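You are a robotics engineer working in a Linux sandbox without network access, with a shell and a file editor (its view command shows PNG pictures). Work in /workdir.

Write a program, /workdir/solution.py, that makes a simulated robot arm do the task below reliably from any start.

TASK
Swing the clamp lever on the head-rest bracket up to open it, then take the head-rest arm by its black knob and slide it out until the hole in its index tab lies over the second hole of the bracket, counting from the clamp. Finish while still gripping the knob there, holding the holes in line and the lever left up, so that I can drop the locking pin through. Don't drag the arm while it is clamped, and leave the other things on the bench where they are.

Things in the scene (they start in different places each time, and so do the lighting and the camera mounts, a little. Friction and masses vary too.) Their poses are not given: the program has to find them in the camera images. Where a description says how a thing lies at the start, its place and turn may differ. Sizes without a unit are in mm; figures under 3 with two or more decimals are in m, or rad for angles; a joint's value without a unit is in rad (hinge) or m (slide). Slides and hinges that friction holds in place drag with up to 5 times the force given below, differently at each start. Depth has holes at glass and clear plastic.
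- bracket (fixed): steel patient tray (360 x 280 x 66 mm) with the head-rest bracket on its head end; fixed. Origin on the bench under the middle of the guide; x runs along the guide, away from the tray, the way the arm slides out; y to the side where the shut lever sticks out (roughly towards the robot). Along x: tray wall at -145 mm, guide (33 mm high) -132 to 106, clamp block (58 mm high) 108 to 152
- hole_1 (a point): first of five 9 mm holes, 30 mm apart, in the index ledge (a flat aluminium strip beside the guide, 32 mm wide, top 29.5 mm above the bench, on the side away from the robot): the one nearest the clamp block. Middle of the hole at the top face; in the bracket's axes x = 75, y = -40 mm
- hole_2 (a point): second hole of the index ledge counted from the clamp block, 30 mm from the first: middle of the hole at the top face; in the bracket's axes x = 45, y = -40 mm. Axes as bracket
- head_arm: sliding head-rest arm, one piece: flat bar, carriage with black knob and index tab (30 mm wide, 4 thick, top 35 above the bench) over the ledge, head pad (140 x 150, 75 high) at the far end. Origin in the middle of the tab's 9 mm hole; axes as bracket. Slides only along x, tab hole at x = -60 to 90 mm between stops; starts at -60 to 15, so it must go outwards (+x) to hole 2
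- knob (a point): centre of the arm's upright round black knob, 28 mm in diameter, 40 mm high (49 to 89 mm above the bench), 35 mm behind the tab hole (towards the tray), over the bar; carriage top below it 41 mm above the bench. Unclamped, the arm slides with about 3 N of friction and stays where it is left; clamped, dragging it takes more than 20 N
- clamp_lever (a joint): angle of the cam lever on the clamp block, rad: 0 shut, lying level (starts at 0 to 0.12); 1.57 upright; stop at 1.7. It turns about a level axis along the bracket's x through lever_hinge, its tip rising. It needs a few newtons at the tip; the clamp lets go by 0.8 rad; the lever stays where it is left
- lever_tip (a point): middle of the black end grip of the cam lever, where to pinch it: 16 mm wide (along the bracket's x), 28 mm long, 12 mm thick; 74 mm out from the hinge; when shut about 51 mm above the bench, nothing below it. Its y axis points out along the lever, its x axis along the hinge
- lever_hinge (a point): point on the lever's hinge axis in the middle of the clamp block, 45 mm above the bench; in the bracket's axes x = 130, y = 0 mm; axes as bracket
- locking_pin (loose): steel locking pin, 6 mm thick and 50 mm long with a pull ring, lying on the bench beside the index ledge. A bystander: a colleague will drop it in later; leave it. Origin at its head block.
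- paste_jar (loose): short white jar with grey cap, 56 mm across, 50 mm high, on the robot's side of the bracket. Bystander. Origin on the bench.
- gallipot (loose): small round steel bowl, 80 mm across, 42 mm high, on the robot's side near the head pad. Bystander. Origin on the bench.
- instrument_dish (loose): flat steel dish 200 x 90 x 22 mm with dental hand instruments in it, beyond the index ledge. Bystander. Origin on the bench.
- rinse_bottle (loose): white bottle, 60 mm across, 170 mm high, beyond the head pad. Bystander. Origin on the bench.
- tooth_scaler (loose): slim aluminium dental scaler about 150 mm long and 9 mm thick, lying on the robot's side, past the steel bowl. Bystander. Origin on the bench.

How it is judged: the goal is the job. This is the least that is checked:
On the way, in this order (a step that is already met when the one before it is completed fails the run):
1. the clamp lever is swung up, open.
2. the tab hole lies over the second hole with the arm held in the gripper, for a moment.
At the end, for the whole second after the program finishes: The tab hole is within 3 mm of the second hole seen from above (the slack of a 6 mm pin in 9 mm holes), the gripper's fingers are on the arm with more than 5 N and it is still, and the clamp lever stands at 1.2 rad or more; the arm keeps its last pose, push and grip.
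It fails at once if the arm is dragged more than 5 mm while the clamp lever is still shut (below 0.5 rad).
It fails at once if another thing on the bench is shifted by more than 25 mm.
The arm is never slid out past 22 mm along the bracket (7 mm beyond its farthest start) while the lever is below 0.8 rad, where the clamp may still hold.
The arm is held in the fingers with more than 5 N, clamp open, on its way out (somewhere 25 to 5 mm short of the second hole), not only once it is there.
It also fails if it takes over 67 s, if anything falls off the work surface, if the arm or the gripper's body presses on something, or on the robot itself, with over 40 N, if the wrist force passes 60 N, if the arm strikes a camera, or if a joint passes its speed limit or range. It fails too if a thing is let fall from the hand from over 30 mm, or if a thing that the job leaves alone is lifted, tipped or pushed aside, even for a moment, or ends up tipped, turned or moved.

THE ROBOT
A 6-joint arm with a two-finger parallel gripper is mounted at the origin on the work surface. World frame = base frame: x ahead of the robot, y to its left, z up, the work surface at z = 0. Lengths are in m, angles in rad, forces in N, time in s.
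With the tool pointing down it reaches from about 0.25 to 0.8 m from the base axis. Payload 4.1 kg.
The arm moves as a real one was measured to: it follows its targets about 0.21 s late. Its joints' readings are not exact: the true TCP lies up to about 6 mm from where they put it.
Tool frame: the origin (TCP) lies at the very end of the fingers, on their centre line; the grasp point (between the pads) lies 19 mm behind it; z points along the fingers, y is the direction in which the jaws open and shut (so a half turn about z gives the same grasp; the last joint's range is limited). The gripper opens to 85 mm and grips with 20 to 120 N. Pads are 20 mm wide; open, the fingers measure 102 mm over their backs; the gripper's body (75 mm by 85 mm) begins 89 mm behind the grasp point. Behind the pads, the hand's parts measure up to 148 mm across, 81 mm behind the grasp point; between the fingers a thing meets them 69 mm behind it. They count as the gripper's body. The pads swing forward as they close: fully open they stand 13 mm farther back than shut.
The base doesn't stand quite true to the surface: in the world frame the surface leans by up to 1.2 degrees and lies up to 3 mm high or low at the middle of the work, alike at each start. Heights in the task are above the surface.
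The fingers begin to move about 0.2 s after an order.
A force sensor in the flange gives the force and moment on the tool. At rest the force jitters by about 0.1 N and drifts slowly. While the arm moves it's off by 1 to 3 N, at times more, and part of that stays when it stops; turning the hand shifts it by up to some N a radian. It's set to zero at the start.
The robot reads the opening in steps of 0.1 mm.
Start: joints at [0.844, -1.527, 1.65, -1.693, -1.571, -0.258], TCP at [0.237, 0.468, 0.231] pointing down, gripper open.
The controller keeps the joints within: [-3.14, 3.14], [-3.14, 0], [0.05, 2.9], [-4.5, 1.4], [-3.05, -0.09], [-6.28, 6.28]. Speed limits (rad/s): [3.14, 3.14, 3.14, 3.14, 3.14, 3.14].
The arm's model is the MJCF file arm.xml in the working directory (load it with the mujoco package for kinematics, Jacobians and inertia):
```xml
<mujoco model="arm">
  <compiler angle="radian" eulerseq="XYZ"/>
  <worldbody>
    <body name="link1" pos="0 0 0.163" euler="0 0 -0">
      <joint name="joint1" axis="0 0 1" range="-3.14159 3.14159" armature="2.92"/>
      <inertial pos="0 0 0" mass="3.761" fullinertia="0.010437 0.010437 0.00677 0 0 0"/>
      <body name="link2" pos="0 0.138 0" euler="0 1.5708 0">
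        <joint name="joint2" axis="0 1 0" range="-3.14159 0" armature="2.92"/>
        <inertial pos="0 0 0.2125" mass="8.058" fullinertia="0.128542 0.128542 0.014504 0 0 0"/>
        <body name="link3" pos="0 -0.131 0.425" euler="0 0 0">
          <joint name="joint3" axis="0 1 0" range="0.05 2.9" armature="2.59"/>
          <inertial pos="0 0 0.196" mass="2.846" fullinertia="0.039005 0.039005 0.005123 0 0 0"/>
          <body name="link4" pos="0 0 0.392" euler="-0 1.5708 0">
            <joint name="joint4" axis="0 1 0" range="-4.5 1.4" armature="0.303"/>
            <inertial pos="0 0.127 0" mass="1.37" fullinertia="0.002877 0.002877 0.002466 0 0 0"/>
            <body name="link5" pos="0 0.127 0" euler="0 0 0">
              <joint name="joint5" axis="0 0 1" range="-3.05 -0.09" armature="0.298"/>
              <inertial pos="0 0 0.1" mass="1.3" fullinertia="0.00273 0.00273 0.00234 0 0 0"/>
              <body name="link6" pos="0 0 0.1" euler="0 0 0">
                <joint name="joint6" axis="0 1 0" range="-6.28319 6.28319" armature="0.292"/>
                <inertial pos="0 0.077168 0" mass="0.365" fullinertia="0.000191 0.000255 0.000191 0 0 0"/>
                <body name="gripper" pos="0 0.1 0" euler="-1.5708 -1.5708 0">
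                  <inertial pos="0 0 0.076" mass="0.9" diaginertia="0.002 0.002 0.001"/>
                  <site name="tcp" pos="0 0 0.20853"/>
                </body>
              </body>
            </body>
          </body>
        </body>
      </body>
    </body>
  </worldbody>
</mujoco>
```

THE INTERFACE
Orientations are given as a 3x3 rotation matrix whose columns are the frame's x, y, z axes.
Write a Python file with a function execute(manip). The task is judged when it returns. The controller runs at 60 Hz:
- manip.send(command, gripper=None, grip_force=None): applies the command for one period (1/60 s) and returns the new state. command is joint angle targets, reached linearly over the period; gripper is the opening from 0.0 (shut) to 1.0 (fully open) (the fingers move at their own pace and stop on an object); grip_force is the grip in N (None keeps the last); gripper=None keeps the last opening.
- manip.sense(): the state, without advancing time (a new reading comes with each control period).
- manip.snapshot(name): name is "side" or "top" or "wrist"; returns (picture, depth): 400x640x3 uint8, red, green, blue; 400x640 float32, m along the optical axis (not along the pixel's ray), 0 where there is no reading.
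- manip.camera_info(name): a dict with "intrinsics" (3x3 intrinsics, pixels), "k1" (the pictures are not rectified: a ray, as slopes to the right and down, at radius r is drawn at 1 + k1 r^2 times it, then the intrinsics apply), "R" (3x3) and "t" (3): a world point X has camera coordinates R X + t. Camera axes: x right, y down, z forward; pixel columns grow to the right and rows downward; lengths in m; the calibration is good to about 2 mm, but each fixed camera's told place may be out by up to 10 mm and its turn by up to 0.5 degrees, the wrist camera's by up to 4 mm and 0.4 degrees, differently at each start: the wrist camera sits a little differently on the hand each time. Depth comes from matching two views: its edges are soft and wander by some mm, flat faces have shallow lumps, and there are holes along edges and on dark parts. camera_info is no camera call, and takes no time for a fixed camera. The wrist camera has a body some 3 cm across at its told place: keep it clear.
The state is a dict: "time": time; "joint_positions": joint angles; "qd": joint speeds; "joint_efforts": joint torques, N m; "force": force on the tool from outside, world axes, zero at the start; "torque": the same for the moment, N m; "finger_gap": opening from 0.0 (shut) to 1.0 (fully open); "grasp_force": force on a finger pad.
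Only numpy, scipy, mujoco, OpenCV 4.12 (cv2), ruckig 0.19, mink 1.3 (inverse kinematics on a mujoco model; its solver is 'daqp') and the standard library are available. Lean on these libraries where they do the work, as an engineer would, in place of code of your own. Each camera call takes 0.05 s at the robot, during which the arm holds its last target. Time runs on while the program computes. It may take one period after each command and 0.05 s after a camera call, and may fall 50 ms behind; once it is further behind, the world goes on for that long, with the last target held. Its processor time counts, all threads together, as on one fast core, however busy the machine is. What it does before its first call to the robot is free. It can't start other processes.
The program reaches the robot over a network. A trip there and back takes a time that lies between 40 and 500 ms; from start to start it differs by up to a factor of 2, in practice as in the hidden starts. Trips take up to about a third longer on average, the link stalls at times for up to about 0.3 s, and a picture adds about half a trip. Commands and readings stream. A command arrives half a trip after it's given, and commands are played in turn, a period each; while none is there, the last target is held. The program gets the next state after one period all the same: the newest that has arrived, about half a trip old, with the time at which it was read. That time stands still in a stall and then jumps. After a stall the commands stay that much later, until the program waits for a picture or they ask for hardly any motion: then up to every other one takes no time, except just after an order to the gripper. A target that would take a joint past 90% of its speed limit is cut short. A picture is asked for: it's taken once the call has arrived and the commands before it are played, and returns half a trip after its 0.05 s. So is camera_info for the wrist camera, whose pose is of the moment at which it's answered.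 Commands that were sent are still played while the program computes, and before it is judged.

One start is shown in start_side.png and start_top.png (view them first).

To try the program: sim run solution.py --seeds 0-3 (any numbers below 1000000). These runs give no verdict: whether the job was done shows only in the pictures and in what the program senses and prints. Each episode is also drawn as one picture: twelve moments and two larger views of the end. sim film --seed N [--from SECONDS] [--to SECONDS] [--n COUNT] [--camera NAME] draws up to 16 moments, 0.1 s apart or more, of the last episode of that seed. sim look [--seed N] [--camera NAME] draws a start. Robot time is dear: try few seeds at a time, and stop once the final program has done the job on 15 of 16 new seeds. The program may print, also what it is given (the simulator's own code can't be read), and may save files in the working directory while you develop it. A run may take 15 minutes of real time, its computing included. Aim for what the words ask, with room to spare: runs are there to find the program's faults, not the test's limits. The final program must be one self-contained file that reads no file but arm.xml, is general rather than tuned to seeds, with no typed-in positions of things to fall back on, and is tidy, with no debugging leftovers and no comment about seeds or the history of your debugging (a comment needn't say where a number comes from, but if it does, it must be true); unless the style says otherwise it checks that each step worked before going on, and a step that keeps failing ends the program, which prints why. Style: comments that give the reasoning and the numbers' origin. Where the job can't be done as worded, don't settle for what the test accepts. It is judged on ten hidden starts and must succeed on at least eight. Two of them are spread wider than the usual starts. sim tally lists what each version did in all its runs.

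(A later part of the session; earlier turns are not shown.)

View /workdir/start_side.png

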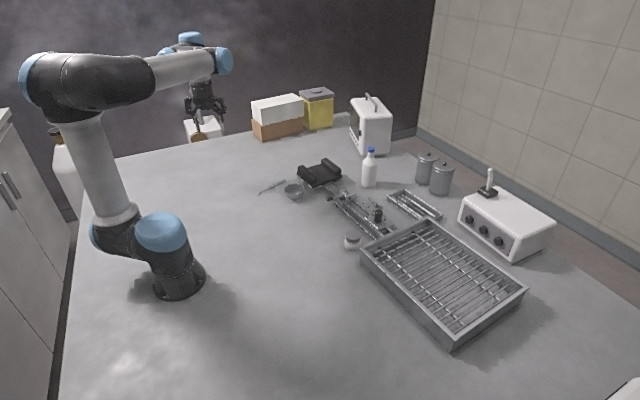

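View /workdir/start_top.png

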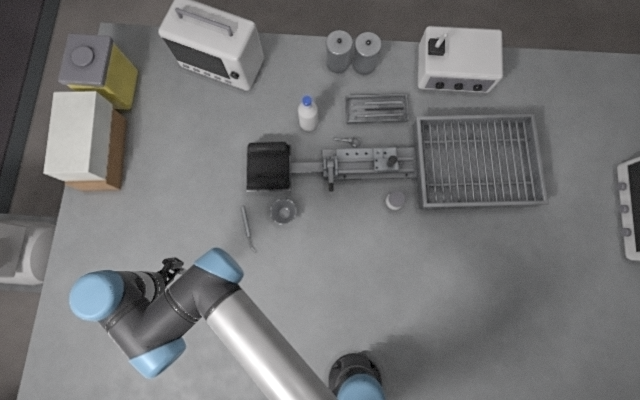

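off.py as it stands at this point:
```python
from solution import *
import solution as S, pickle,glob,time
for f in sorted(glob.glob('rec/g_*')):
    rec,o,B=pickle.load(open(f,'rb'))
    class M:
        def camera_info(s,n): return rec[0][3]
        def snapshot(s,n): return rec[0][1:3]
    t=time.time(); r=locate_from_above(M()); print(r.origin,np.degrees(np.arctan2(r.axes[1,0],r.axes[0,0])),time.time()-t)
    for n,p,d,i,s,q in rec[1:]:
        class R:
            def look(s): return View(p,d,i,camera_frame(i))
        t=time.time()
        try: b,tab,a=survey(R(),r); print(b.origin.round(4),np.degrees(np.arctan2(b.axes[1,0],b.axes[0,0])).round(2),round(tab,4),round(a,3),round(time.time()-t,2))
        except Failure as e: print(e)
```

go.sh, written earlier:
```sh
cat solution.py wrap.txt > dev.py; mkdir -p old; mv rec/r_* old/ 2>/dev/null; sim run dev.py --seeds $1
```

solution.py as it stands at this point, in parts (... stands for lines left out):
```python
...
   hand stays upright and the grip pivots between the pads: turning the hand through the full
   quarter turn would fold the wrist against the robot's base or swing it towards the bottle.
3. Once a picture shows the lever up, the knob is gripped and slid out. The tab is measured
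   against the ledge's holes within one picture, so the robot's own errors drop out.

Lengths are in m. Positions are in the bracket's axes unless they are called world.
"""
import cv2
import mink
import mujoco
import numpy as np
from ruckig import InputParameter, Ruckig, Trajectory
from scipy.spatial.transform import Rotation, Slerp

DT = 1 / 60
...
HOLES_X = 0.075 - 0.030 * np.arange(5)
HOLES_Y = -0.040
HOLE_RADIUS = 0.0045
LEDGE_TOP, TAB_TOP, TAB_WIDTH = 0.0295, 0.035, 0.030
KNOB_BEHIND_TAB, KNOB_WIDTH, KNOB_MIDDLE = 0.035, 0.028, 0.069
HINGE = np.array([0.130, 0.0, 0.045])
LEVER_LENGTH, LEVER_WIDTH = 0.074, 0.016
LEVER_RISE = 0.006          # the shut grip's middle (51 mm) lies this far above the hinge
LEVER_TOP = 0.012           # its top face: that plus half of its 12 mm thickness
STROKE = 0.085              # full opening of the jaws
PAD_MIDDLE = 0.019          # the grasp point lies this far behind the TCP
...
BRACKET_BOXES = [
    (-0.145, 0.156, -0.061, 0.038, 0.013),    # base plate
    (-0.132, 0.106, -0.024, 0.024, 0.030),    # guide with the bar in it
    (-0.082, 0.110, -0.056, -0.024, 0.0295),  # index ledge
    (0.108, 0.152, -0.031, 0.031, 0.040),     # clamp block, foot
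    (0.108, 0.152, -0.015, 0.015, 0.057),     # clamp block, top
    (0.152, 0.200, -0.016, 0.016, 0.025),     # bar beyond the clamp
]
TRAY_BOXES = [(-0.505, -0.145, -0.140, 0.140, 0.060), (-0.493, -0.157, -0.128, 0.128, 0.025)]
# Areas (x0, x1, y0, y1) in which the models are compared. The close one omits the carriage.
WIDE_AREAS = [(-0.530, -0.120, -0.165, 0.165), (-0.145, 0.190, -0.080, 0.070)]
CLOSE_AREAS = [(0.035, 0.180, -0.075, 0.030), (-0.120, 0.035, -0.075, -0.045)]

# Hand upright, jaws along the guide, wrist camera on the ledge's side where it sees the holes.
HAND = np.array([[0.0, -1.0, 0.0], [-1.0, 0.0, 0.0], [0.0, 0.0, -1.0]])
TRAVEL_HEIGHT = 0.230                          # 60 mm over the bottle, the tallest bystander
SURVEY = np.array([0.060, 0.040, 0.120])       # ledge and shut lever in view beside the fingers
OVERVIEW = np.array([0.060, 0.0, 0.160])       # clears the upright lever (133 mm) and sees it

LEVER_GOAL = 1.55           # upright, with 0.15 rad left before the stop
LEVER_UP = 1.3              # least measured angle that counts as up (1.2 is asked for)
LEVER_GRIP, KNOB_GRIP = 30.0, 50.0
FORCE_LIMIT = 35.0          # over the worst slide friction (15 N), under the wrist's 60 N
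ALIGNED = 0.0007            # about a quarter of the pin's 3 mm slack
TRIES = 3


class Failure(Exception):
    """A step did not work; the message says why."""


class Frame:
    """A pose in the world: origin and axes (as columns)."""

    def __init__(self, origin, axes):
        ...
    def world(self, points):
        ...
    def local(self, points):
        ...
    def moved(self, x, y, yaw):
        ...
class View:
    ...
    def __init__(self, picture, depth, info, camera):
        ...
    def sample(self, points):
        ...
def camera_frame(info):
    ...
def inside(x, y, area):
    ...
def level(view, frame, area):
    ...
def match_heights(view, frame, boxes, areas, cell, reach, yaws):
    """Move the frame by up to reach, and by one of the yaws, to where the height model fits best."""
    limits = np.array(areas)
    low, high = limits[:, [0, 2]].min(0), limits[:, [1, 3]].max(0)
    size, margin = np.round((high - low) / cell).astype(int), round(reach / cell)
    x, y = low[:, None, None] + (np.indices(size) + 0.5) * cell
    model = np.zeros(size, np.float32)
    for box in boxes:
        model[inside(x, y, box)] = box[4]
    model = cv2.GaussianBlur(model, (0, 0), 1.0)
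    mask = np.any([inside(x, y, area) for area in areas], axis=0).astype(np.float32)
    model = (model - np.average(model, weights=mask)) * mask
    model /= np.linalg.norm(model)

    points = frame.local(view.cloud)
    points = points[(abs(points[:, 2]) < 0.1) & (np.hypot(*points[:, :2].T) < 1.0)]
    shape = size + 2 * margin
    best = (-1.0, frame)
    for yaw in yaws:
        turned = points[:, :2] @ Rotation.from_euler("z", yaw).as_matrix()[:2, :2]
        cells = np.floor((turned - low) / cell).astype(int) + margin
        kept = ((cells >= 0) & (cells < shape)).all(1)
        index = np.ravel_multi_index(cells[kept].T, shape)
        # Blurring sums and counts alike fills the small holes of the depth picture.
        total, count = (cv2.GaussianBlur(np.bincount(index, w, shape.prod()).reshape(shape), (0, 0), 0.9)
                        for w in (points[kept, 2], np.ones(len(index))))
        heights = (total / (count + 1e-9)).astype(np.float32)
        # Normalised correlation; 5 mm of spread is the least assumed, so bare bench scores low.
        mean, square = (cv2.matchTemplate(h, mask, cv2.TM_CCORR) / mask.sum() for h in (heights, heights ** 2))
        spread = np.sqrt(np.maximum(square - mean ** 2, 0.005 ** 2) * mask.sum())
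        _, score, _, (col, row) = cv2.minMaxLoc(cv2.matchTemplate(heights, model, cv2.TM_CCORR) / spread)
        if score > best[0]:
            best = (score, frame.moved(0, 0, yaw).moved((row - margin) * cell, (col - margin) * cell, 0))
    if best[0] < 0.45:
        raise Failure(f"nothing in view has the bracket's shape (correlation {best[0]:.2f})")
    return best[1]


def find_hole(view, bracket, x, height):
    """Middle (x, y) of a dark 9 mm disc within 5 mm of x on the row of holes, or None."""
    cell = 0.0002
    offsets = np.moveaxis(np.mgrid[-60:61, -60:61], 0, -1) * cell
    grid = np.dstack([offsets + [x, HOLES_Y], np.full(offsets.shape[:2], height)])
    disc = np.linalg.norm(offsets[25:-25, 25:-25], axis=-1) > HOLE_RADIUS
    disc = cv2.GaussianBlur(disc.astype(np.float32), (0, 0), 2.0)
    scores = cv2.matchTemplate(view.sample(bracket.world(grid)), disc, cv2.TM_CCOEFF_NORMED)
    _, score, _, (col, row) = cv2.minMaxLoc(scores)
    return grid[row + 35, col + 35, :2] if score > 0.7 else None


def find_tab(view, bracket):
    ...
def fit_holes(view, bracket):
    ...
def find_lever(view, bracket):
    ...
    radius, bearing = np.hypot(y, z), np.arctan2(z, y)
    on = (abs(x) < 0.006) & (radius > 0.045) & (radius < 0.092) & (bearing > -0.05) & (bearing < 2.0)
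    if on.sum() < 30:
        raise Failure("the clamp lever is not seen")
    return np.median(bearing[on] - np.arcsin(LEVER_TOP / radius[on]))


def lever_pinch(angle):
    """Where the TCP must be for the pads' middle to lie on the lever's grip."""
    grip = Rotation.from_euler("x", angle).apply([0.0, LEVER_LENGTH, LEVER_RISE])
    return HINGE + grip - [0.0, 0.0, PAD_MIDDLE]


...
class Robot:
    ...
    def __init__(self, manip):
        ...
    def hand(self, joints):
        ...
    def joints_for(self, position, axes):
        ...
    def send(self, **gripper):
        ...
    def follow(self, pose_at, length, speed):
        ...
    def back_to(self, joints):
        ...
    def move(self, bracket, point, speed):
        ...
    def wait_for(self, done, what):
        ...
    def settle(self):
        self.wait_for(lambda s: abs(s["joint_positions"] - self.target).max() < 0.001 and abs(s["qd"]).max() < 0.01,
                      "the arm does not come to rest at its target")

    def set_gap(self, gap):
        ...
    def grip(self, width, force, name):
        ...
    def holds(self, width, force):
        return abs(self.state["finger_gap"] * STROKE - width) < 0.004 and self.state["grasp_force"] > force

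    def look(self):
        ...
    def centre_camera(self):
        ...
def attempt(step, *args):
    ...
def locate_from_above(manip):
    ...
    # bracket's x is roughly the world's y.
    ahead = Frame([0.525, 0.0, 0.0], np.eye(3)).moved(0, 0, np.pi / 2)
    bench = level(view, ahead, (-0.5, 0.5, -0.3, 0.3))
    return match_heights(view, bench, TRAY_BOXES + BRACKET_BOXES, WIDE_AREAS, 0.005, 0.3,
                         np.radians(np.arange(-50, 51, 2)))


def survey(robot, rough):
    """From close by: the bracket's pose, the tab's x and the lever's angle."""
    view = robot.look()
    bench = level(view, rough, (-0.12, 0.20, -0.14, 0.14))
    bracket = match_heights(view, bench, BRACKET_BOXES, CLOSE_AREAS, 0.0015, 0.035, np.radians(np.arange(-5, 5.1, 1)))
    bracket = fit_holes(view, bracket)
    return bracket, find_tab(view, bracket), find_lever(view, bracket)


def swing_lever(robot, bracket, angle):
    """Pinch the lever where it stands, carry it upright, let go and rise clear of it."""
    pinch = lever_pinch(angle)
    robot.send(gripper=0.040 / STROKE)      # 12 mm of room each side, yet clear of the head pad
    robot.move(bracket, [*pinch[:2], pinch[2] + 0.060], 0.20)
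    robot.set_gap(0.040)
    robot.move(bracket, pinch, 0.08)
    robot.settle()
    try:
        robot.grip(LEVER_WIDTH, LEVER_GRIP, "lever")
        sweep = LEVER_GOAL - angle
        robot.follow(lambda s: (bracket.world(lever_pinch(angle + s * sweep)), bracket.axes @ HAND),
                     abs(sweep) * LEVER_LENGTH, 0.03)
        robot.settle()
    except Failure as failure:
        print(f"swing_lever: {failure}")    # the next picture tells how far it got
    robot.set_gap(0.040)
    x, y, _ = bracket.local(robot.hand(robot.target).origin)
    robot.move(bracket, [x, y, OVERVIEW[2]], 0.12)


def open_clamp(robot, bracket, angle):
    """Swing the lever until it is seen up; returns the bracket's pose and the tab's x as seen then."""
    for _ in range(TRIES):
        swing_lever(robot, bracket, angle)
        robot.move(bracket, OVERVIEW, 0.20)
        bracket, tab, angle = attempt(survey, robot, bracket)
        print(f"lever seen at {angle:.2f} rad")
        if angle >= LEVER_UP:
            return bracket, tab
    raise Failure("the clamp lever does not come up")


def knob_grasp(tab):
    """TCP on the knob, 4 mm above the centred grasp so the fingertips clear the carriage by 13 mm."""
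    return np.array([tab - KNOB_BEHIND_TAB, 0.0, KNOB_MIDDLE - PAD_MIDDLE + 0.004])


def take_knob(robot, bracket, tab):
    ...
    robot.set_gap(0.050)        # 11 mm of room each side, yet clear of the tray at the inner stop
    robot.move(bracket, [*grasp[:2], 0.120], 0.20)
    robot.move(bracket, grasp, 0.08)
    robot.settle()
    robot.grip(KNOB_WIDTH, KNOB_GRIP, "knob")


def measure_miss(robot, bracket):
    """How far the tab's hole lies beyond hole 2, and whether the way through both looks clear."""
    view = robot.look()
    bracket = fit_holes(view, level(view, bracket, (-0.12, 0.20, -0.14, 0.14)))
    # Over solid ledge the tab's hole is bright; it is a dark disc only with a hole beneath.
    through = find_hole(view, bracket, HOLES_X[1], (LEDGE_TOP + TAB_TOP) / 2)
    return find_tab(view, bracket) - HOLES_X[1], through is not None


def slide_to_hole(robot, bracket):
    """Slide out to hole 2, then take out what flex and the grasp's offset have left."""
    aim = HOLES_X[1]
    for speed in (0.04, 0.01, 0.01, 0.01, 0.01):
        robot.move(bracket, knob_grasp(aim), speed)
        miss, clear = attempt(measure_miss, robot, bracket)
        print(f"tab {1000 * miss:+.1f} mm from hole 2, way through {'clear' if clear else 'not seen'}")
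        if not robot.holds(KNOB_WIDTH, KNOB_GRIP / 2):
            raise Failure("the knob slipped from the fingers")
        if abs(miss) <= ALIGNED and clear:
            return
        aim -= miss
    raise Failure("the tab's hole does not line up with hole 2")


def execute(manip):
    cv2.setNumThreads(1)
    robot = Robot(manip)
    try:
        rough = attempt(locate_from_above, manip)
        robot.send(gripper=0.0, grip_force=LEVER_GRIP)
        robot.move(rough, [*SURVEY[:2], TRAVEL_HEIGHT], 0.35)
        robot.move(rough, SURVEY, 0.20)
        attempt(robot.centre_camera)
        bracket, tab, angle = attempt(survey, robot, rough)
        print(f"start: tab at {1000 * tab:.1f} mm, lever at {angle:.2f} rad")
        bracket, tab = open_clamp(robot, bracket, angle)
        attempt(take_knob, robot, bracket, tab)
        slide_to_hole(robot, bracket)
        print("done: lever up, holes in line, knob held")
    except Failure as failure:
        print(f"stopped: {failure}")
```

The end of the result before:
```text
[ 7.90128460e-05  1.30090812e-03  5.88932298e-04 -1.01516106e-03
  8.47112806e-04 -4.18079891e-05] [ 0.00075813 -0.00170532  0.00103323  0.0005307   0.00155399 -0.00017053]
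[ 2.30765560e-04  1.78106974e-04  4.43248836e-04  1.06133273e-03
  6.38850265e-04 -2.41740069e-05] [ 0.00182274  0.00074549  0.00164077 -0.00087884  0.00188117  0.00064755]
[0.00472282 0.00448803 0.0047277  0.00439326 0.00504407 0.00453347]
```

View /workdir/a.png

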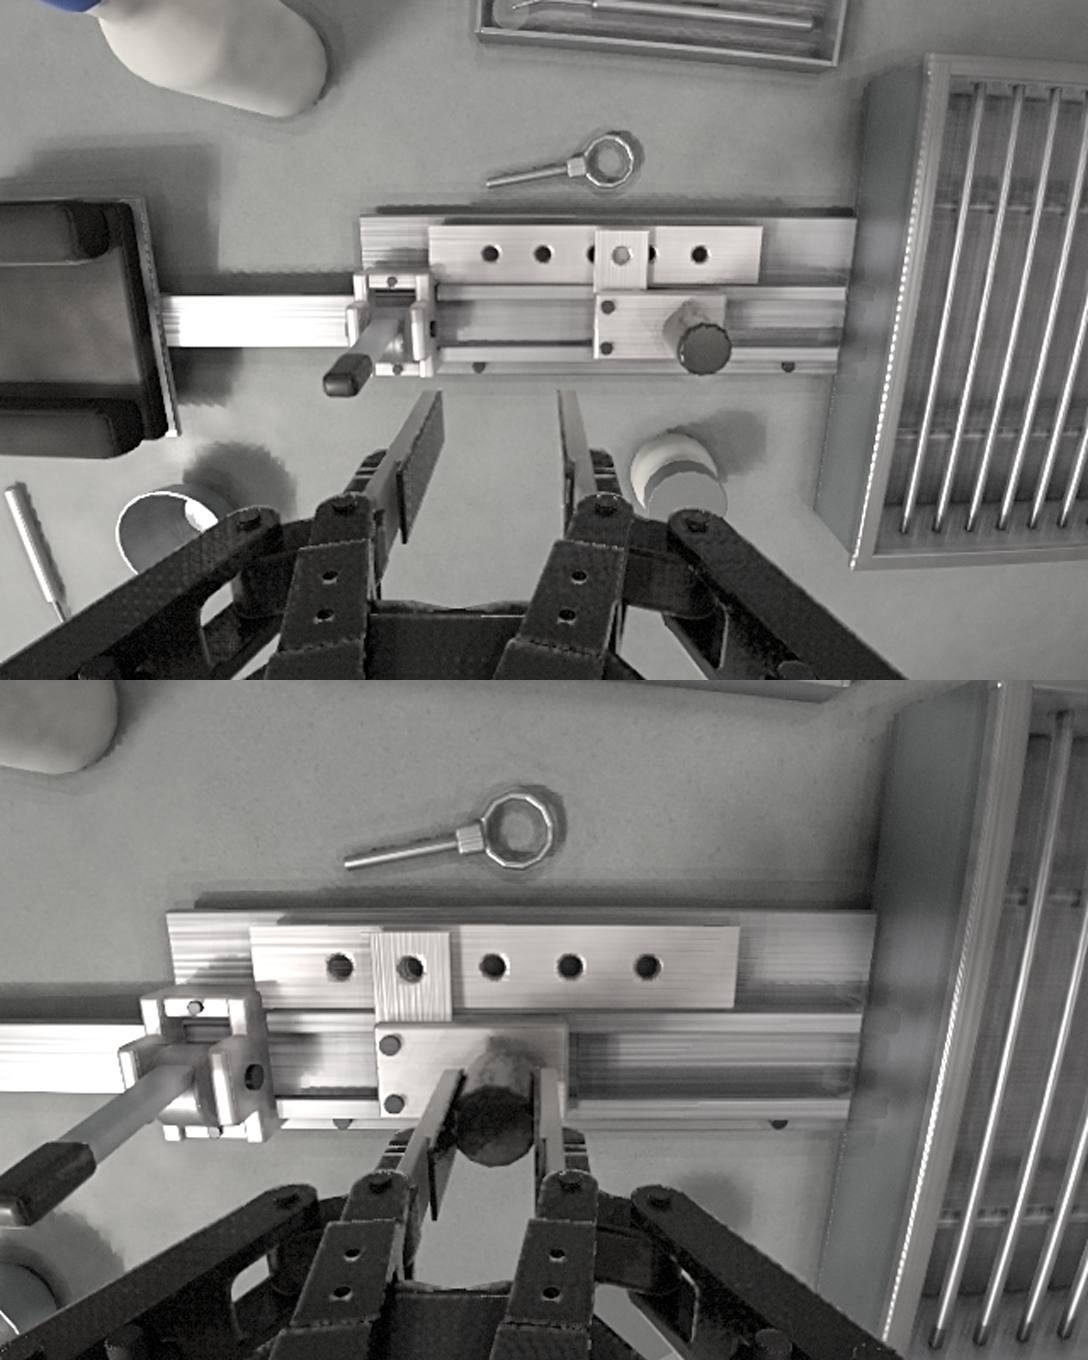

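```bash
cd /workdir; python - <<'E'
s=open('solution.py').read()
def rep(a,b):
    global s
    assert s.count(a)==1,a
    s=s.replace(a,b)
rep('''        self.wait_for(lambda s: abs(s["joint_positions"] - self.target).max() < 0.001 and abs(s["qd"]).max() < 0.01,
''','''        """Wait for rest. The joints give about 1 mrad per 10 N, so they need only be near the target."""
        for _ in range(round(0.4 / DT)):    # twice the arm's lag, for moves too small to show below
            self.send()
        self.wait_for(lambda s: abs(s["joint_positions"] - self.target).max() < 0.008 and abs(s["qd"]).max() < 0.01,
''')
rep('''        return abs(self.state["finger_gap"] * STROKE - width) < 0.004 and''','''        """Whether a thing of this width is gripped; the squeezed opening reads 2 to 3 mm short."""
        return -0.007 < self.state["finger_gap"] * STROKE - width < 0.003 and''')
rep('''"""How far the tab's hole lies beyond hole 2, and whether the way through both looks clear."""''','''"""How far the tab's hole lies beyond hole 2, whether one sees through both, and the lever's angle."""''')
rep("through is not None\n","through is not None, find_lever(view, bracket)\n")
rep("miss, clear = ","miss, clear, angle = ")
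rep("""'not seen'}")
""","""'not seen'}, "
              f"lever at {angle:.2f} rad")
        if angle < LEVER_UP - 0.1:
            raise Failure("the clamp lever has dropped")
""")
open('solution.py','w').write(s)
E
cat > summ.py <<'E'
import pickle,glob,cv2,numpy as np,sys
from solution import *
import solution as S
np.set_printoptions(precision=1,suppress=True,linewidth=200)
m=mujoco.MjModel.from_xml_path('arm.xml');dd=mujoco.MjData(m)
def fk(q): dd.qpos[:]=q; mujoco.mj_kinematics(m,dd); return dd.site_xpos[0].copy()
T=[]
for f in sorted(glob.glob('rec/r_*')):
    log,sn,vs,fr=pickle.load(open(f,'rb'))
    if not fr: print('nofit'); continue
    _,o,B=fr[0]; F=np.array([l[2]['force'] for l in log])@B; g=np.array([l[2]['finger_gap']*85 for l in log]); gf=np.array([l[2]['grasp_force'] for l in log])
    P=(np.array([fk(l[2]['joint_positions']) for l in log])-o)@B
    F-=F[sn[2][2]-1]; lv=(g>9)&(g<19)&(gf>10); kn=(g>21)&(g<30)&(gf>10); free=(gf<1)&(np.arange(len(F))>sn[2][2])
    mx=lambda k: abs(F[k]).max(0) if k.any() else None
    i,o2,B2=fr[-1]; p,d,info,co,ca=vs[i]; v=View(p,d,info,Frame(co,ca)); b=Frame(o2,B2)
    sc=[]; _m=cv2.minMaxLoc
    def mm(x): r=_m(x); sc.append(round(r[1],2)); return r
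    cv2.minMaxLoc=mm; hs=[find_hole(v,b,x,.032 if k==1 else LEDGE_TOP) for k,x in enumerate(HOLES_X)]; cv2.minMaxLoc=_m
    print(f[-9:-4],'tab0 %.0f'%(1e3*find_tab(View(*vs[fr[0][0]][:3],Frame(*vs[fr[0][0]][3:])),Frame(o,B))),'lever F',mx(lv),'knob F',mx(kn),'end',F[-1],'free',mx(free),'gap',g[-1].round(1),'scores',sc,'dark',None if hs[1] is None else (hs[1]-[.045,-.04])*1e3,'tcp',P[-1]*1e3)
    v.grey=cv2.cvtColor(sn[-1][1][0],cv2.COLOR_RGB2GRAY).astype('f4')
    x,y=np.meshgrid(np.arange(.09,-.0,-.00015),np.arange(-.06,-.02,.00015))
    im=cv2.cvtColor(v.sample(b.world(np.dstack([x,y,0*x+TAB_TOP]))).astype('u1'),cv2.COLOR_GRAY2BGR)
    cv2.circle(im,(300,133),30,(0,0,255),1)
    for e in (200,400): cv2.line(im,(e,0),(e,70),(0,0,255),1)
    T.append(im)
if len(T)%2: T.append(T[0]*0)
cv2.imwrite('a.png',np.vstack([np.hstack(T[i:i+2]) for i in range(0,len(T),2)]))
E
sh go.sh 1-4; python summ.py
```

View /workdir/a.png

```text
seed 1: ran (30.2 s, 1.2 s of it while the program computed)
  peaks (forces smoothed over 0.04 s; joint_speed as a share of its limit): {'wrist_N': 18.49, 'joint_speed': 0.26}
  printed:
    start: tab at -38.0 mm, lever at 0.03 rad
    survey: fewer than two holes of the ledge are seen; trying again
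    survey: fewer than two holes of the ledge are seen; trying again
    lever seen at 1.42 rad
    tab +0.4 mm from hole 2, way through clear, lever at 1.43 rad
    done: lever up, holes in line, knob held
seed 2: ran (27.92 s, 0.88 s of it while the program computed)
  peaks (forces smoothed over 0.04 s; joint_speed as a share of its limit): {'wrist_N': 16.92, 'joint_speed': 0.24}
  printed:
    start: tab at -14.8 mm, lever at 0.06 rad
    lever seen at 1.43 rad
    tab -0.2 mm from hole 2, way through clear, lever at 1.44 rad
    done: lever up, holes in line, knob held
seed 3: ran (32.59 s, 1.11 s of it while the program computed)
  peaks (forces smoothed over 0.04 s; joint_speed as a share of its limit): {'wrist_N': 13.74, 'joint_speed': 0.23}
  printed:
    start: tab at -54.0 mm, lever at 0.03 rad
    lever seen at 1.43 rad
    tab +2.4 mm from hole 2, way through clear, lever at 1.44 rad
    tab +0.8 mm from hole 2, way through clear, lever at 1.43 rad
    tab +0.4 mm from hole 2, way through clear, lever at 1.43 rad
    done: lever up, holes in line, knob held
seed 4: ran (30.67 s, 0.92 s of it while the program computed)
  peaks (forces smoothed over 0.04 s; joint_speed as a share of its limit): {'wrist_N': 15.0, 'joint_speed': 0.25}
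  printed:
    start: tab at -14.8 mm, lever at 0.02 rad
    lever seen at 1.45 rad
    tab +1.2 mm from hole 2, way through clear, lever at 1.44 rad
    tab +1.0 mm from hole 2, way through clear, lever at 1.44 rad
    tab -0.4 mm from hole 2, way through clear, lever at 1.44 rad
    done: lever up, holes in line, knob held
seed 1 drawn, picture: /workdir/pics/film_8_1.png
seed 2 drawn, picture: /workdir/pics/film_8_2.png
seed 3 drawn, picture: /workdir/pics/film_8_3.png
seed 4 drawn, picture: /workdir/pics/film_8_4.png
4 run
05.59 tab0 -15 lever F [ 2.6 12.1 14.3] knob F [ 3.9  8.3 14.4] end [-3.3  1.5  6.6] free [1.6 1.5 2. ] gap 25.2 scores [0.95, 0.92, 0.96, 0.97, 0.96] dark [0.4 0.4] tcp [ 9.8 -0.7 54.8]
10.86 tab0 -38 lever F [ 3.  13.2 16.3] knob F [ 3.9 11.  13.1] end [ -3.2 -10.2  -3. ] free [1.5 1.5 1.6] gap 25.3 scores [0.91, 0.91, 0.91, 0.88, 0.93] dark [1.2 0.4] tcp [ 9.4 -1.  54.4]
12.63 tab0 -54 lever F [ 4.8  9.9 12.9] knob F [ 3.9  7.4 13.3] end [ 2.4 -6.9 -2.1] free [1.9 2.  2.6] gap 25.2 scores [0.96, 0.94, 0.96, 0.96, 0.96] dark [0.2 0.4] tcp [ 8.7 -0.7 54.2]
13.43 tab0 -15 lever F [ 4.  12.  14.6] knob F [ 4.   7.5 17.1] end [ 2.  -6.9  0.9] free [1.8 1.8 1.6] gap 25.4 scores [0.95, 0.93, 0.92, 0.94, 0.94] dark [-0.4  0.4] tcp [ 8.1 -0.9 54.6]
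```

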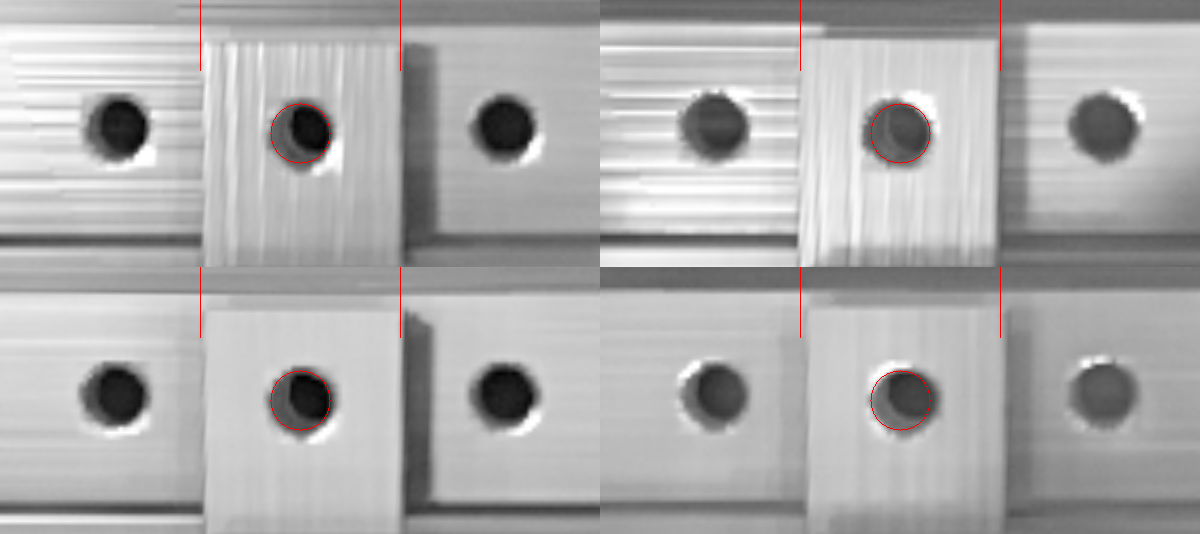

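```bash
cd /workdir; cat > dbg.py <<'E'
import pickle,glob
from solution import *
np.set_printoptions(precision=2,suppress=True,linewidth=200)
_m=cv2.minMaxLoc; sc=[]
def mm(x): r=_m(x); sc.append(round(r[1],2)); return r
cv2.minMaxLoc=mm
for f in sorted(glob.glob('rec/r_*')):
    log,sn,vs,fr=pickle.load(open(f,'rb')); b=Frame(*fr[0][1:]); print(f)
    for k,w in enumerate(vs):
        v=View(*w[:3],Frame(*w[3:])); sc.clear()
        if k==0:
            ahead = Frame([0.525, 0.0, 0.0], np.eye(3)).moved(0, 0, np.pi / 2)
            m=match_heights(v, level(v, ahead, (-0.5, 0.5, -0.3, 0.3)), TRAY_BOXES + BRACKET_BOXES, WIDE_AREAS, 0.005, 0.3,np.radians(np.arange(-50, 51, 2))); l=m
        else:
            l=level(v,b,(-.12,.2,-.14,.14)); m=match_heights(v, l, BRACKET_BOXES, CLOSE_AREAS, 0.0015, 0.035, np.radians(np.arange(-5, 5.1, 1)))
        print(k,b.local(m.origin)*1e3,np.degrees(Rotation.from_matrix(b.axes.T@m.axes).as_rotvec()),max(sc), sc if k else '')
E
python dbg.py
```

```text
rec/r_1799214805.59.pkl
0 [-5.71 -6.37 11.18] [ 0.21 -0.37  0.08] 0.59 
1 [ 0.03 -1.5   0.02] [-0.01  0.01  1.  ] 0.96 [0.84, 0.87, 0.9, 0.93, 0.95, 0.96, 0.96, 0.95, 0.94, 0.92, 0.9]
2 [ 3.03 -1.45  0.  ] [-0.  0.  1.] 0.96 [0.84, 0.87, 0.9, 0.93, 0.95, 0.96, 0.96, 0.95, 0.94, 0.92, 0.9]
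3 [4.5  0.08 0.16] [-0.01 -0.03  1.  ] 0.9 [0.81, 0.83, 0.85, 0.87, 0.89, 0.9, 0.9, 0.9, 0.89, 0.87, 0.86]
4 [11.99  0.42 -0.86] [0.02 0.01 2.  ] 0.86 [0.79, 0.8, 0.82, 0.83, 0.84, 0.85, 0.85, 0.86, 0.85, 0.84, 0.83]
rec/r_1799214810.86.pkl
0 [  1.65  -1.63 -13.46] [ 0.21 -0.47 -0.23] 0.54 
1 [ 4.53 -1.42  0.04] [-0.01 -0.    1.  ] 0.96 [0.84, 0.87, 0.9, 0.93, 0.95, 0.96, 0.96, 0.95, 0.93, 0.92, 0.9]
2 [ 3.03 -1.45  0.  ] [ 0. -0.  1.] 0.95 [0.84, 0.87, 0.9, 0.92, 0.94, 0.95, 0.95, 0.95, 0.93, 0.91, 0.89]
3 [ 7.5   1.5  -0.03] [-0.   -0.01 -0.  ] 0.88 [0.8, 0.82, 0.84, 0.86, 0.87, 0.88, 0.88, 0.88, 0.87, 0.85, 0.84]
4 [ 7.5   0.   -0.02] [-0.   -0.02  0.  ] 0.89 [0.8, 0.82, 0.85, 0.86, 0.88, 0.89, 0.89, 0.87, 0.86, 0.84, 0.82]
5 [ 3.    0.05 -0.02] [0.01 0.   1.  ] 0.92 [0.81, 0.84, 0.86, 0.89, 0.9, 0.91, 0.92, 0.91, 0.9, 0.88, 0.86]
6 [13.49  0.47 -0.1 ] [0.06 0.02 2.  ] 0.87 [0.78, 0.8, 0.82, 0.84, 0.86, 0.87, 0.87, 0.87, 0.87, 0.86, 0.85]
rec/r_1799214812.63.pkl
0 [-14.3    1.95   1.96] [0.35 0.5  0.5 ] 0.58 
1 [ 3.03 -1.45  0.04] [ 0.01 -0.    1.  ] 0.96 [0.83, 0.87, 0.9, 0.92, 0.94, 0.96, 0.96, 0.95, 0.94, 0.92, 0.9]
2 [ 3.03 -1.45 -0.  ] [0. 0. 1.] 0.96 [0.84, 0.87, 0.89, 0.92, 0.94, 0.96, 0.96, 0.95, 0.94, 0.92, 0.9]
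3 [ 6.    0.1  -0.09] [ 0.02 -0.03  1.  ] 0.88 [0.79, 0.81, 0.83, 0.85, 0.86, 0.87, 0.88, 0.88, 0.87, 0.86, 0.84]
4 [13.49  0.47  0.07] [ 0.06 -0.01  2.  ] 0.87 [0.79, 0.81, 0.82, 0.84, 0.85, 0.86, 0.86, 0.87, 0.86, 0.85, 0.84]
5 [11.97  1.71  0.08] [0.08 0.02 1.  ] 0.87 [0.78, 0.79, 0.82, 0.84, 0.86, 0.87, 0.87, 0.87, 0.87, 0.86, 0.85]
6 [11.99  0.42  0.09] [0.06 0.02 2.  ] 0.87 [0.78, 0.79, 0.81, 0.83, 0.85, 0.86, 0.87, 0.87, 0.86, 0.85, 0.85]
rec/r_1799214813.43.pkl
0 [-4.84  4.93 -8.76] [ 0.31 -0.14 -1.22] 0.56 
1 [ 1.53 -1.47  0.03] [-0.01  0.    1.  ] 0.96 [0.84, 0.87, 0.9, 0.93, 0.95, 0.96, 0.96, 0.95, 0.94, 0.92, 0.9]
2 [ 3.03 -1.45  0.  ] [-0.  0.  1.] 0.96 [0.85, 0.88, 0.91, 0.93, 0.95, 0.96, 0.96, 0.95, 0.94, 0.92, 0.9]
3 [4.5  0.08 0.09] [-0.02 -0.    1.  ] 0.9 [0.81, 0.83, 0.85, 0.87, 0.89, 0.9, 0.9, 0.9, 0.88, 0.87, 0.85]
4 [10.49  0.37 -0.17] [0.07 0.02 2.  ] 0.88 [0.79, 0.81, 0.82, 0.84, 0.86, 0.87, 0.87, 0.88, 0.87, 0.86, 0.85]
5 [12.    0.21 -0.19] [0.06 0.04 1.  ] 0.88 [0.79, 0.81, 0.84, 0.86, 0.87, 0.88, 0.88, 0.87, 0.87, 0.85, 0.84]
6 [10.47  1.68 -0.17] [0.08 0.05 1.  ] 0.87 [0.77, 0.8, 0.82, 0.84, 0.85, 0.86, 0.87, 0.87, 0.86, 0.85, 0.84]
```

```bash
cd /workdir; python - <<'E'
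s=open('solution.py').read()
def rep(a,b):
    global s
    assert s.count(a)==1,a
    s=s.replace(a,b)
rep('''    model = (model - np.average(model, weights=mask)) * mask
    model /= np.linalg.norm(model)
''','')
a=s.index("        heights = (total / (count"); b=s.index("        if score > best[0]:")
s=s[:a]+'''        heights = (total / (count + 1e-9)).astype(np.float32)
        seen = (count > 0.3 * np.median(count[count > 0])).astype(np.float32)
        # Correlation over the seen cells only: what lies hidden behind tall parts must not count.
        n, h, hh, m, mm, hm = (cv2.matchTemplate(seen * heights ** i, mask * model ** j, cv2.TM_CCORR)
                               for i, j in ((0, 0), (1, 0), (2, 0), (0, 1), (0, 2), (1, 1)))
        n = np.maximum(n, 1.0)
        least = n * 0.005 ** 2      # at least 5 mm of spread is assumed, so bare bench scores low
        scores = (hm - h * m / n) / np.sqrt(np.maximum(hh - h * h / n, least) * np.maximum(mm - m * m / n, least))
        _, score, _, (col, row) = cv2.minMaxLoc(scores * (n > 0.6 * mask.sum()))
'''+s[b:]
rep('''within 5 mm of x on the row of holes, or None."""
    cell = 0.0002
    offsets = np.moveaxis(np.mgrid[-60:61, -60:61], 0, -1) * cell
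''','''near x on the row of holes, or None."""
    # In cells of 0.2 mm: a pattern of 7 mm radius is sought 9 mm each way, well under half the pitch.
    cell, half, reach = 0.0002, 35, 45
    offsets = (np.moveaxis(np.indices([2 * (half + reach) + 1] * 2), 0, -1) - half - reach) * cell
''')
rep("offsets[25:-25, 25:-25]","offsets[reach:-reach, reach:-reach]")
rep("grid[row + 35, col + 35, :2]","grid[row + half, col + half, :2]")
a=s.index("def survey("); b=s.index("def swing_lever")
s=s[:a]+'''def locate_from_close(robot, rough):
    """The bracket's shape tells which hole is which; the holes then give its exact pose."""
    view = robot.look()
    bracket = match_heights(view, level(view, rough, BENCH_AREA), BRACKET_BOXES, CLOSE_AREAS, 0.0015, 0.040,
                            np.radians(np.arange(-5, 6)))
    return read(view, bracket)


def survey(robot, bracket):
    """Measure again from where the hand now is: the arm's error differs from place to place."""
    view = robot.look()
    return read(view, level(view, bracket, BENCH_AREA))


'''+s[b:]
rep('''def lever_pinch(''','''def read(view, bracket):
    """All that one wrist picture tells, given the bracket's pose to a few mm."""
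    bracket = fit_holes(view, bracket)
    # Over solid ledge the tab's hole is bright; it is a dark disc only with a hole beneath.
    through = find_hole(view, bracket, HOLES_X[1], (LEDGE_TOP + TAB_TOP) / 2)
    return Scene(bracket, find_tab(view, bracket), find_lever(view, bracket), through is not None)


def lever_pinch(''')
rep('''class Failure(''','''# The bracket's pose, the tab hole's x, the lever's angle, and whether one can see down hole 2.
Scene = namedtuple("Scene", "bracket tab lever hole_clear")


class Failure(''')
rep("import cv2\n","from collections import namedtuple\n\nimport cv2\n")
rep("\n# Hand upright","BENCH_AREA = (-0.120, 0.200, -0.140, 0.140)     # mostly bare bench, short of tray and head pad\n\n# Hand upright")
a=s.index("def open_clamp("); b=s.index("def knob_grasp")
s=s[:a]+'''def open_clamp(robot, scene):
    """Swing the lever until it is seen up; returns the scene as seen then."""
    for _ in range(TRIES):
        swing_lever(robot, scene.bracket, scene.lever)
        robot.move(scene.bracket, OVERVIEW, 0.20)
        scene = attempt(survey, robot, scene.bracket)
        print(f"lever seen at {scene.lever:.2f} rad")
        if scene.lever >= LEVER_UP:
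            return scene
    raise Failure("the clamp lever does not come up")


'''+s[b:]
a=s.index("def measure_miss("); b=s.index("def execute")
s=s[:a]+'''def slide_to_hole(robot, bracket):
    """Slide out to hole 2, then take out what flex and the grasp's offset have left."""
    aim = HOLES_X[1]
    for speed in (0.04, 0.01, 0.01, 0.01, 0.01):
        robot.move(bracket, knob_grasp(aim), speed)
        scene = attempt(survey, robot, bracket)
        miss = scene.tab - HOLES_X[1]
        print(f"tab {1000 * miss:+.1f} mm from hole 2, way through {'clear' if scene.hole_clear else 'not seen'}, "
              f"lever at {scene.lever:.2f} rad")
        if scene.lever < LEVER_LEAST:
            raise Failure("the clamp lever has dropped")
        if not robot.holds(KNOB_WIDTH, KNOB_GRIP / 2):
            raise Failure("the knob slipped from the fingers")
        if abs(miss) <= ALIGNED and scene.hole_clear:
            return
        aim -= miss
    raise Failure("the tab's hole does not line up with hole 2")


'''+s[b:]
a=s.index("        bracket, tab, angle = attempt(survey, robot, rough)"); b=s.index('        print("done')
s=s[:a]+'''        scene = attempt(locate_from_close, robot, rough)
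        print(f"start: tab at {1000 * scene.tab:.1f} mm, lever at {scene.lever:.2f} rad")
        scene = open_clamp(robot, scene)
        attempt(take_knob, robot, scene.bracket, scene.tab)
        slide_to_hole(robot, scene.bracket)
'''+s[b:]
rep("LEVER_UP = 1.3              # least measured angle that counts as up (1.2 is asked for)\n","LEVER_LEAST = 1.2           # what is asked for at the end\nLEVER_UP = 1.3              # a swing that is seen to end lower is repeated\n")
rep("LEVER_GOAL = 1.55           # upright, with 0.15 rad left before the stop","LEVER_GOAL = 1.62           # short of the stop (1.7); the lever ends about 0.1 behind the hand")
open('solution.py','w').write(s)
E
python dbg.py; python off.py
cat > top.py <<'E'
import pickle,glob
from solution import *
T=[]
for f in sorted(glob.glob('rec/r_*')):
    log,sn,vs,fr=pickle.load(open(f,'rb')); b=Frame(*fr[0][1:]); w=vs[0]; v=View(*w[:3],Frame(*w[3:]))
    class M:
        def camera_info(s,n): return w[2]
        def snapshot(s,n): return w[:2]
    b=locate_from_above(M()); P=b.local(v.cloud)
    im=np.zeros((110,220),'f4'); ij=((P[:,:2]+[.55,.22])/.004).astype(int); k=(ij>=0).all(1)&(ij<[220,110]).all(1); im[ij[k,1],ij[k,0]]=P[k,2]
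    z=cv2.resize(cv2.applyColorMap(np.clip(im/.08*255,0,255).astype('u1'),cv2.COLORMAP_TURBO),None,fx=3,fy=3,interpolation=0)
    for q in TRAY_BOXES+BRACKET_BOXES: cv2.rectangle(z,(int((q[0]+.55)*750),int((q[2]+.22)*750)),(int((q[1]+.55)*750),int((q[3]+.22)*750)),(255,255,255))
    T.append(z)
cv2.imwrite('a.png',np.vstack([np.hstack(T[:2]),np.hstack(T[2:4])]))
E
python top.py
```

View /workdir/a.png

```text
rec/r_1799214805.59.pkl
0 [-0.71 -6.36 11.21] [ 0.21 -0.37  0.08] 0.72 
1 [-1.47 -1.53  0.02] [-0.01  0.01  1.  ] 0.97 [0.86, 0.88, 0.91, 0.94, 0.96, 0.97, 0.97, 0.96, 0.95, 0.93, 0.91]
2 [ 0.03 -1.5   0.  ] [-0.  0.  1.] 0.97 [0.85, 0.88, 0.91, 0.94, 0.96, 0.97, 0.97, 0.96, 0.95, 0.93, 0.91]
3 [ 0.03 -1.5   0.16] [-0.01 -0.03  1.  ] 0.96 [0.84, 0.87, 0.9, 0.93, 0.95, 0.96, 0.96, 0.95, 0.94, 0.92, 0.9]
4 [-0.   -0.   -0.85] [ 0.02  0.01 -0.  ] 0.96 [0.87, 0.89, 0.92, 0.94, 0.95, 0.96, 0.96, 0.95, 0.93, 0.91, 0.89]
rec/r_1799214810.86.pkl
0 [  6.65  -1.65 -13.41] [ 0.21 -0.47 -0.23] 0.68 
1 [ 1.53 -1.47  0.04] [-0.01 -0.    1.  ] 0.97 [0.86, 0.89, 0.92, 0.94, 0.96, 0.97, 0.97, 0.96, 0.95, 0.93, 0.91]
2 [ 1.53 -1.47  0.  ] [ 0. -0.  1.] 0.97 [0.86, 0.89, 0.92, 0.94, 0.96, 0.97, 0.97, 0.96, 0.95, 0.93, 0.91]
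3 [-0.   -0.   -0.03] [-0.   -0.01  1.  ] 0.96 [0.83, 0.86, 0.89, 0.92, 0.94, 0.95, 0.96, 0.95, 0.93, 0.92, 0.89]
4 [ 0.    0.   -0.02] [-0.   -0.02  1.  ] 0.96 [0.84, 0.87, 0.9, 0.92, 0.94, 0.96, 0.96, 0.95, 0.94, 0.92, 0.89]
5 [ 0.    0.   -0.02] [0.01 0.   1.  ] 0.96 [0.84, 0.87, 0.9, 0.92, 0.94, 0.96, 0.96, 0.95, 0.94, 0.92, 0.9]
6 [ 1.5   1.5  -0.09] [ 0.06  0.02 -0.  ] 0.96 [0.86, 0.89, 0.91, 0.93, 0.95, 0.96, 0.96, 0.94, 0.93, 0.91, 0.89]
rec/r_1799214812.63.pkl
0 [-9.3   2.    1.92] [0.35 0.5  0.5 ] 0.68 
1 [ 0.03 -1.5   0.04] [ 0.01 -0.    1.  ] 0.98 [0.85, 0.88, 0.91, 0.94, 0.96, 0.97, 0.98, 0.97, 0.95, 0.93, 0.91]
2 [ 0.03 -1.5  -0.  ] [0. 0. 1.] 0.98 [0.85, 0.88, 0.91, 0.94, 0.96, 0.97, 0.98, 0.97, 0.95, 0.94, 0.91]
3 [-0.   0.  -0.1] [ 0.02 -0.03  1.  ] 0.96 [0.83, 0.86, 0.89, 0.92, 0.94, 0.96, 0.96, 0.95, 0.94, 0.92, 0.9]
4 [1.5  0.03 0.06] [ 0.06 -0.01  1.  ] 0.96 [0.86, 0.89, 0.91, 0.93, 0.95, 0.96, 0.96, 0.95, 0.93, 0.91, 0.89]
5 [1.5  0.03 0.08] [0.08 0.02 1.  ] 0.96 [0.86, 0.89, 0.91, 0.93, 0.95, 0.96, 0.96, 0.95, 0.93, 0.91, 0.89]
6 [1.5  0.03 0.09] [0.06 0.02 1.  ] 0.96 [0.86, 0.89, 0.91, 0.93, 0.95, 0.96, 0.96, 0.95, 0.93, 0.92, 0.9]
rec/r_1799214813.43.pkl
0 [-4.84  4.93 -8.76] [ 0.31 -0.14 -1.22] 0.72 
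1 [-1.47 -1.53  0.03] [-0.01  0.    1.  ] 0.98 [0.86, 0.89, 0.92, 0.94, 0.96, 0.98, 0.98, 0.97, 0.95, 0.93, 0.91]
2 [ 1.5 -0.   0. ] [-0.  0.  0.] 0.98 [0.86, 0.89, 0.92, 0.95, 0.97, 0.98, 0.98, 0.97, 0.95, 0.93, 0.91]
3 [ 0.   -0.    0.09] [-0.02 -0.   -0.  ] 0.96 [0.84, 0.87, 0.9, 0.93, 0.95, 0.96, 0.96, 0.95, 0.94, 0.92, 0.9]
4 [ 1.5   0.   -0.16] [ 0.07  0.02 -0.  ] 0.96 [0.87, 0.89, 0.92, 0.94, 0.95, 0.96, 0.96, 0.95, 0.93, 0.91, 0.89]
5 [ 1.5   0.   -0.19] [ 0.06  0.04 -0.  ] 0.96 [0.87, 0.89, 0.91, 0.93, 0.95, 0.96, 0.96, 0.94, 0.93, 0.91, 0.89]
6 [ 1.5   1.5  -0.16] [0.08 0.05 0.  ] 0.96 [0.86, 0.89, 0.91, 0.93, 0.95, 0.96, 0.96, 0.95, 0.93, 0.91, 0.89]
[ 0.54618913 -0.05810349 -0.01088737] 96.00051141262551 1.3945424556732178
Traceback (most recent call last):
  File "/workdir/off.py", line 13, in <module>
    try: b,tab,a=survey(R(),r); print(b.origin.round(4),np.degrees(np.arctan2(b.axes[1,0],b.axes[0,0])).round(2),round(tab,4),round(a,3),round(time.time()-t,2))
         ^^^^^^^
ValueError: too many values to unpack (expected 3)
```

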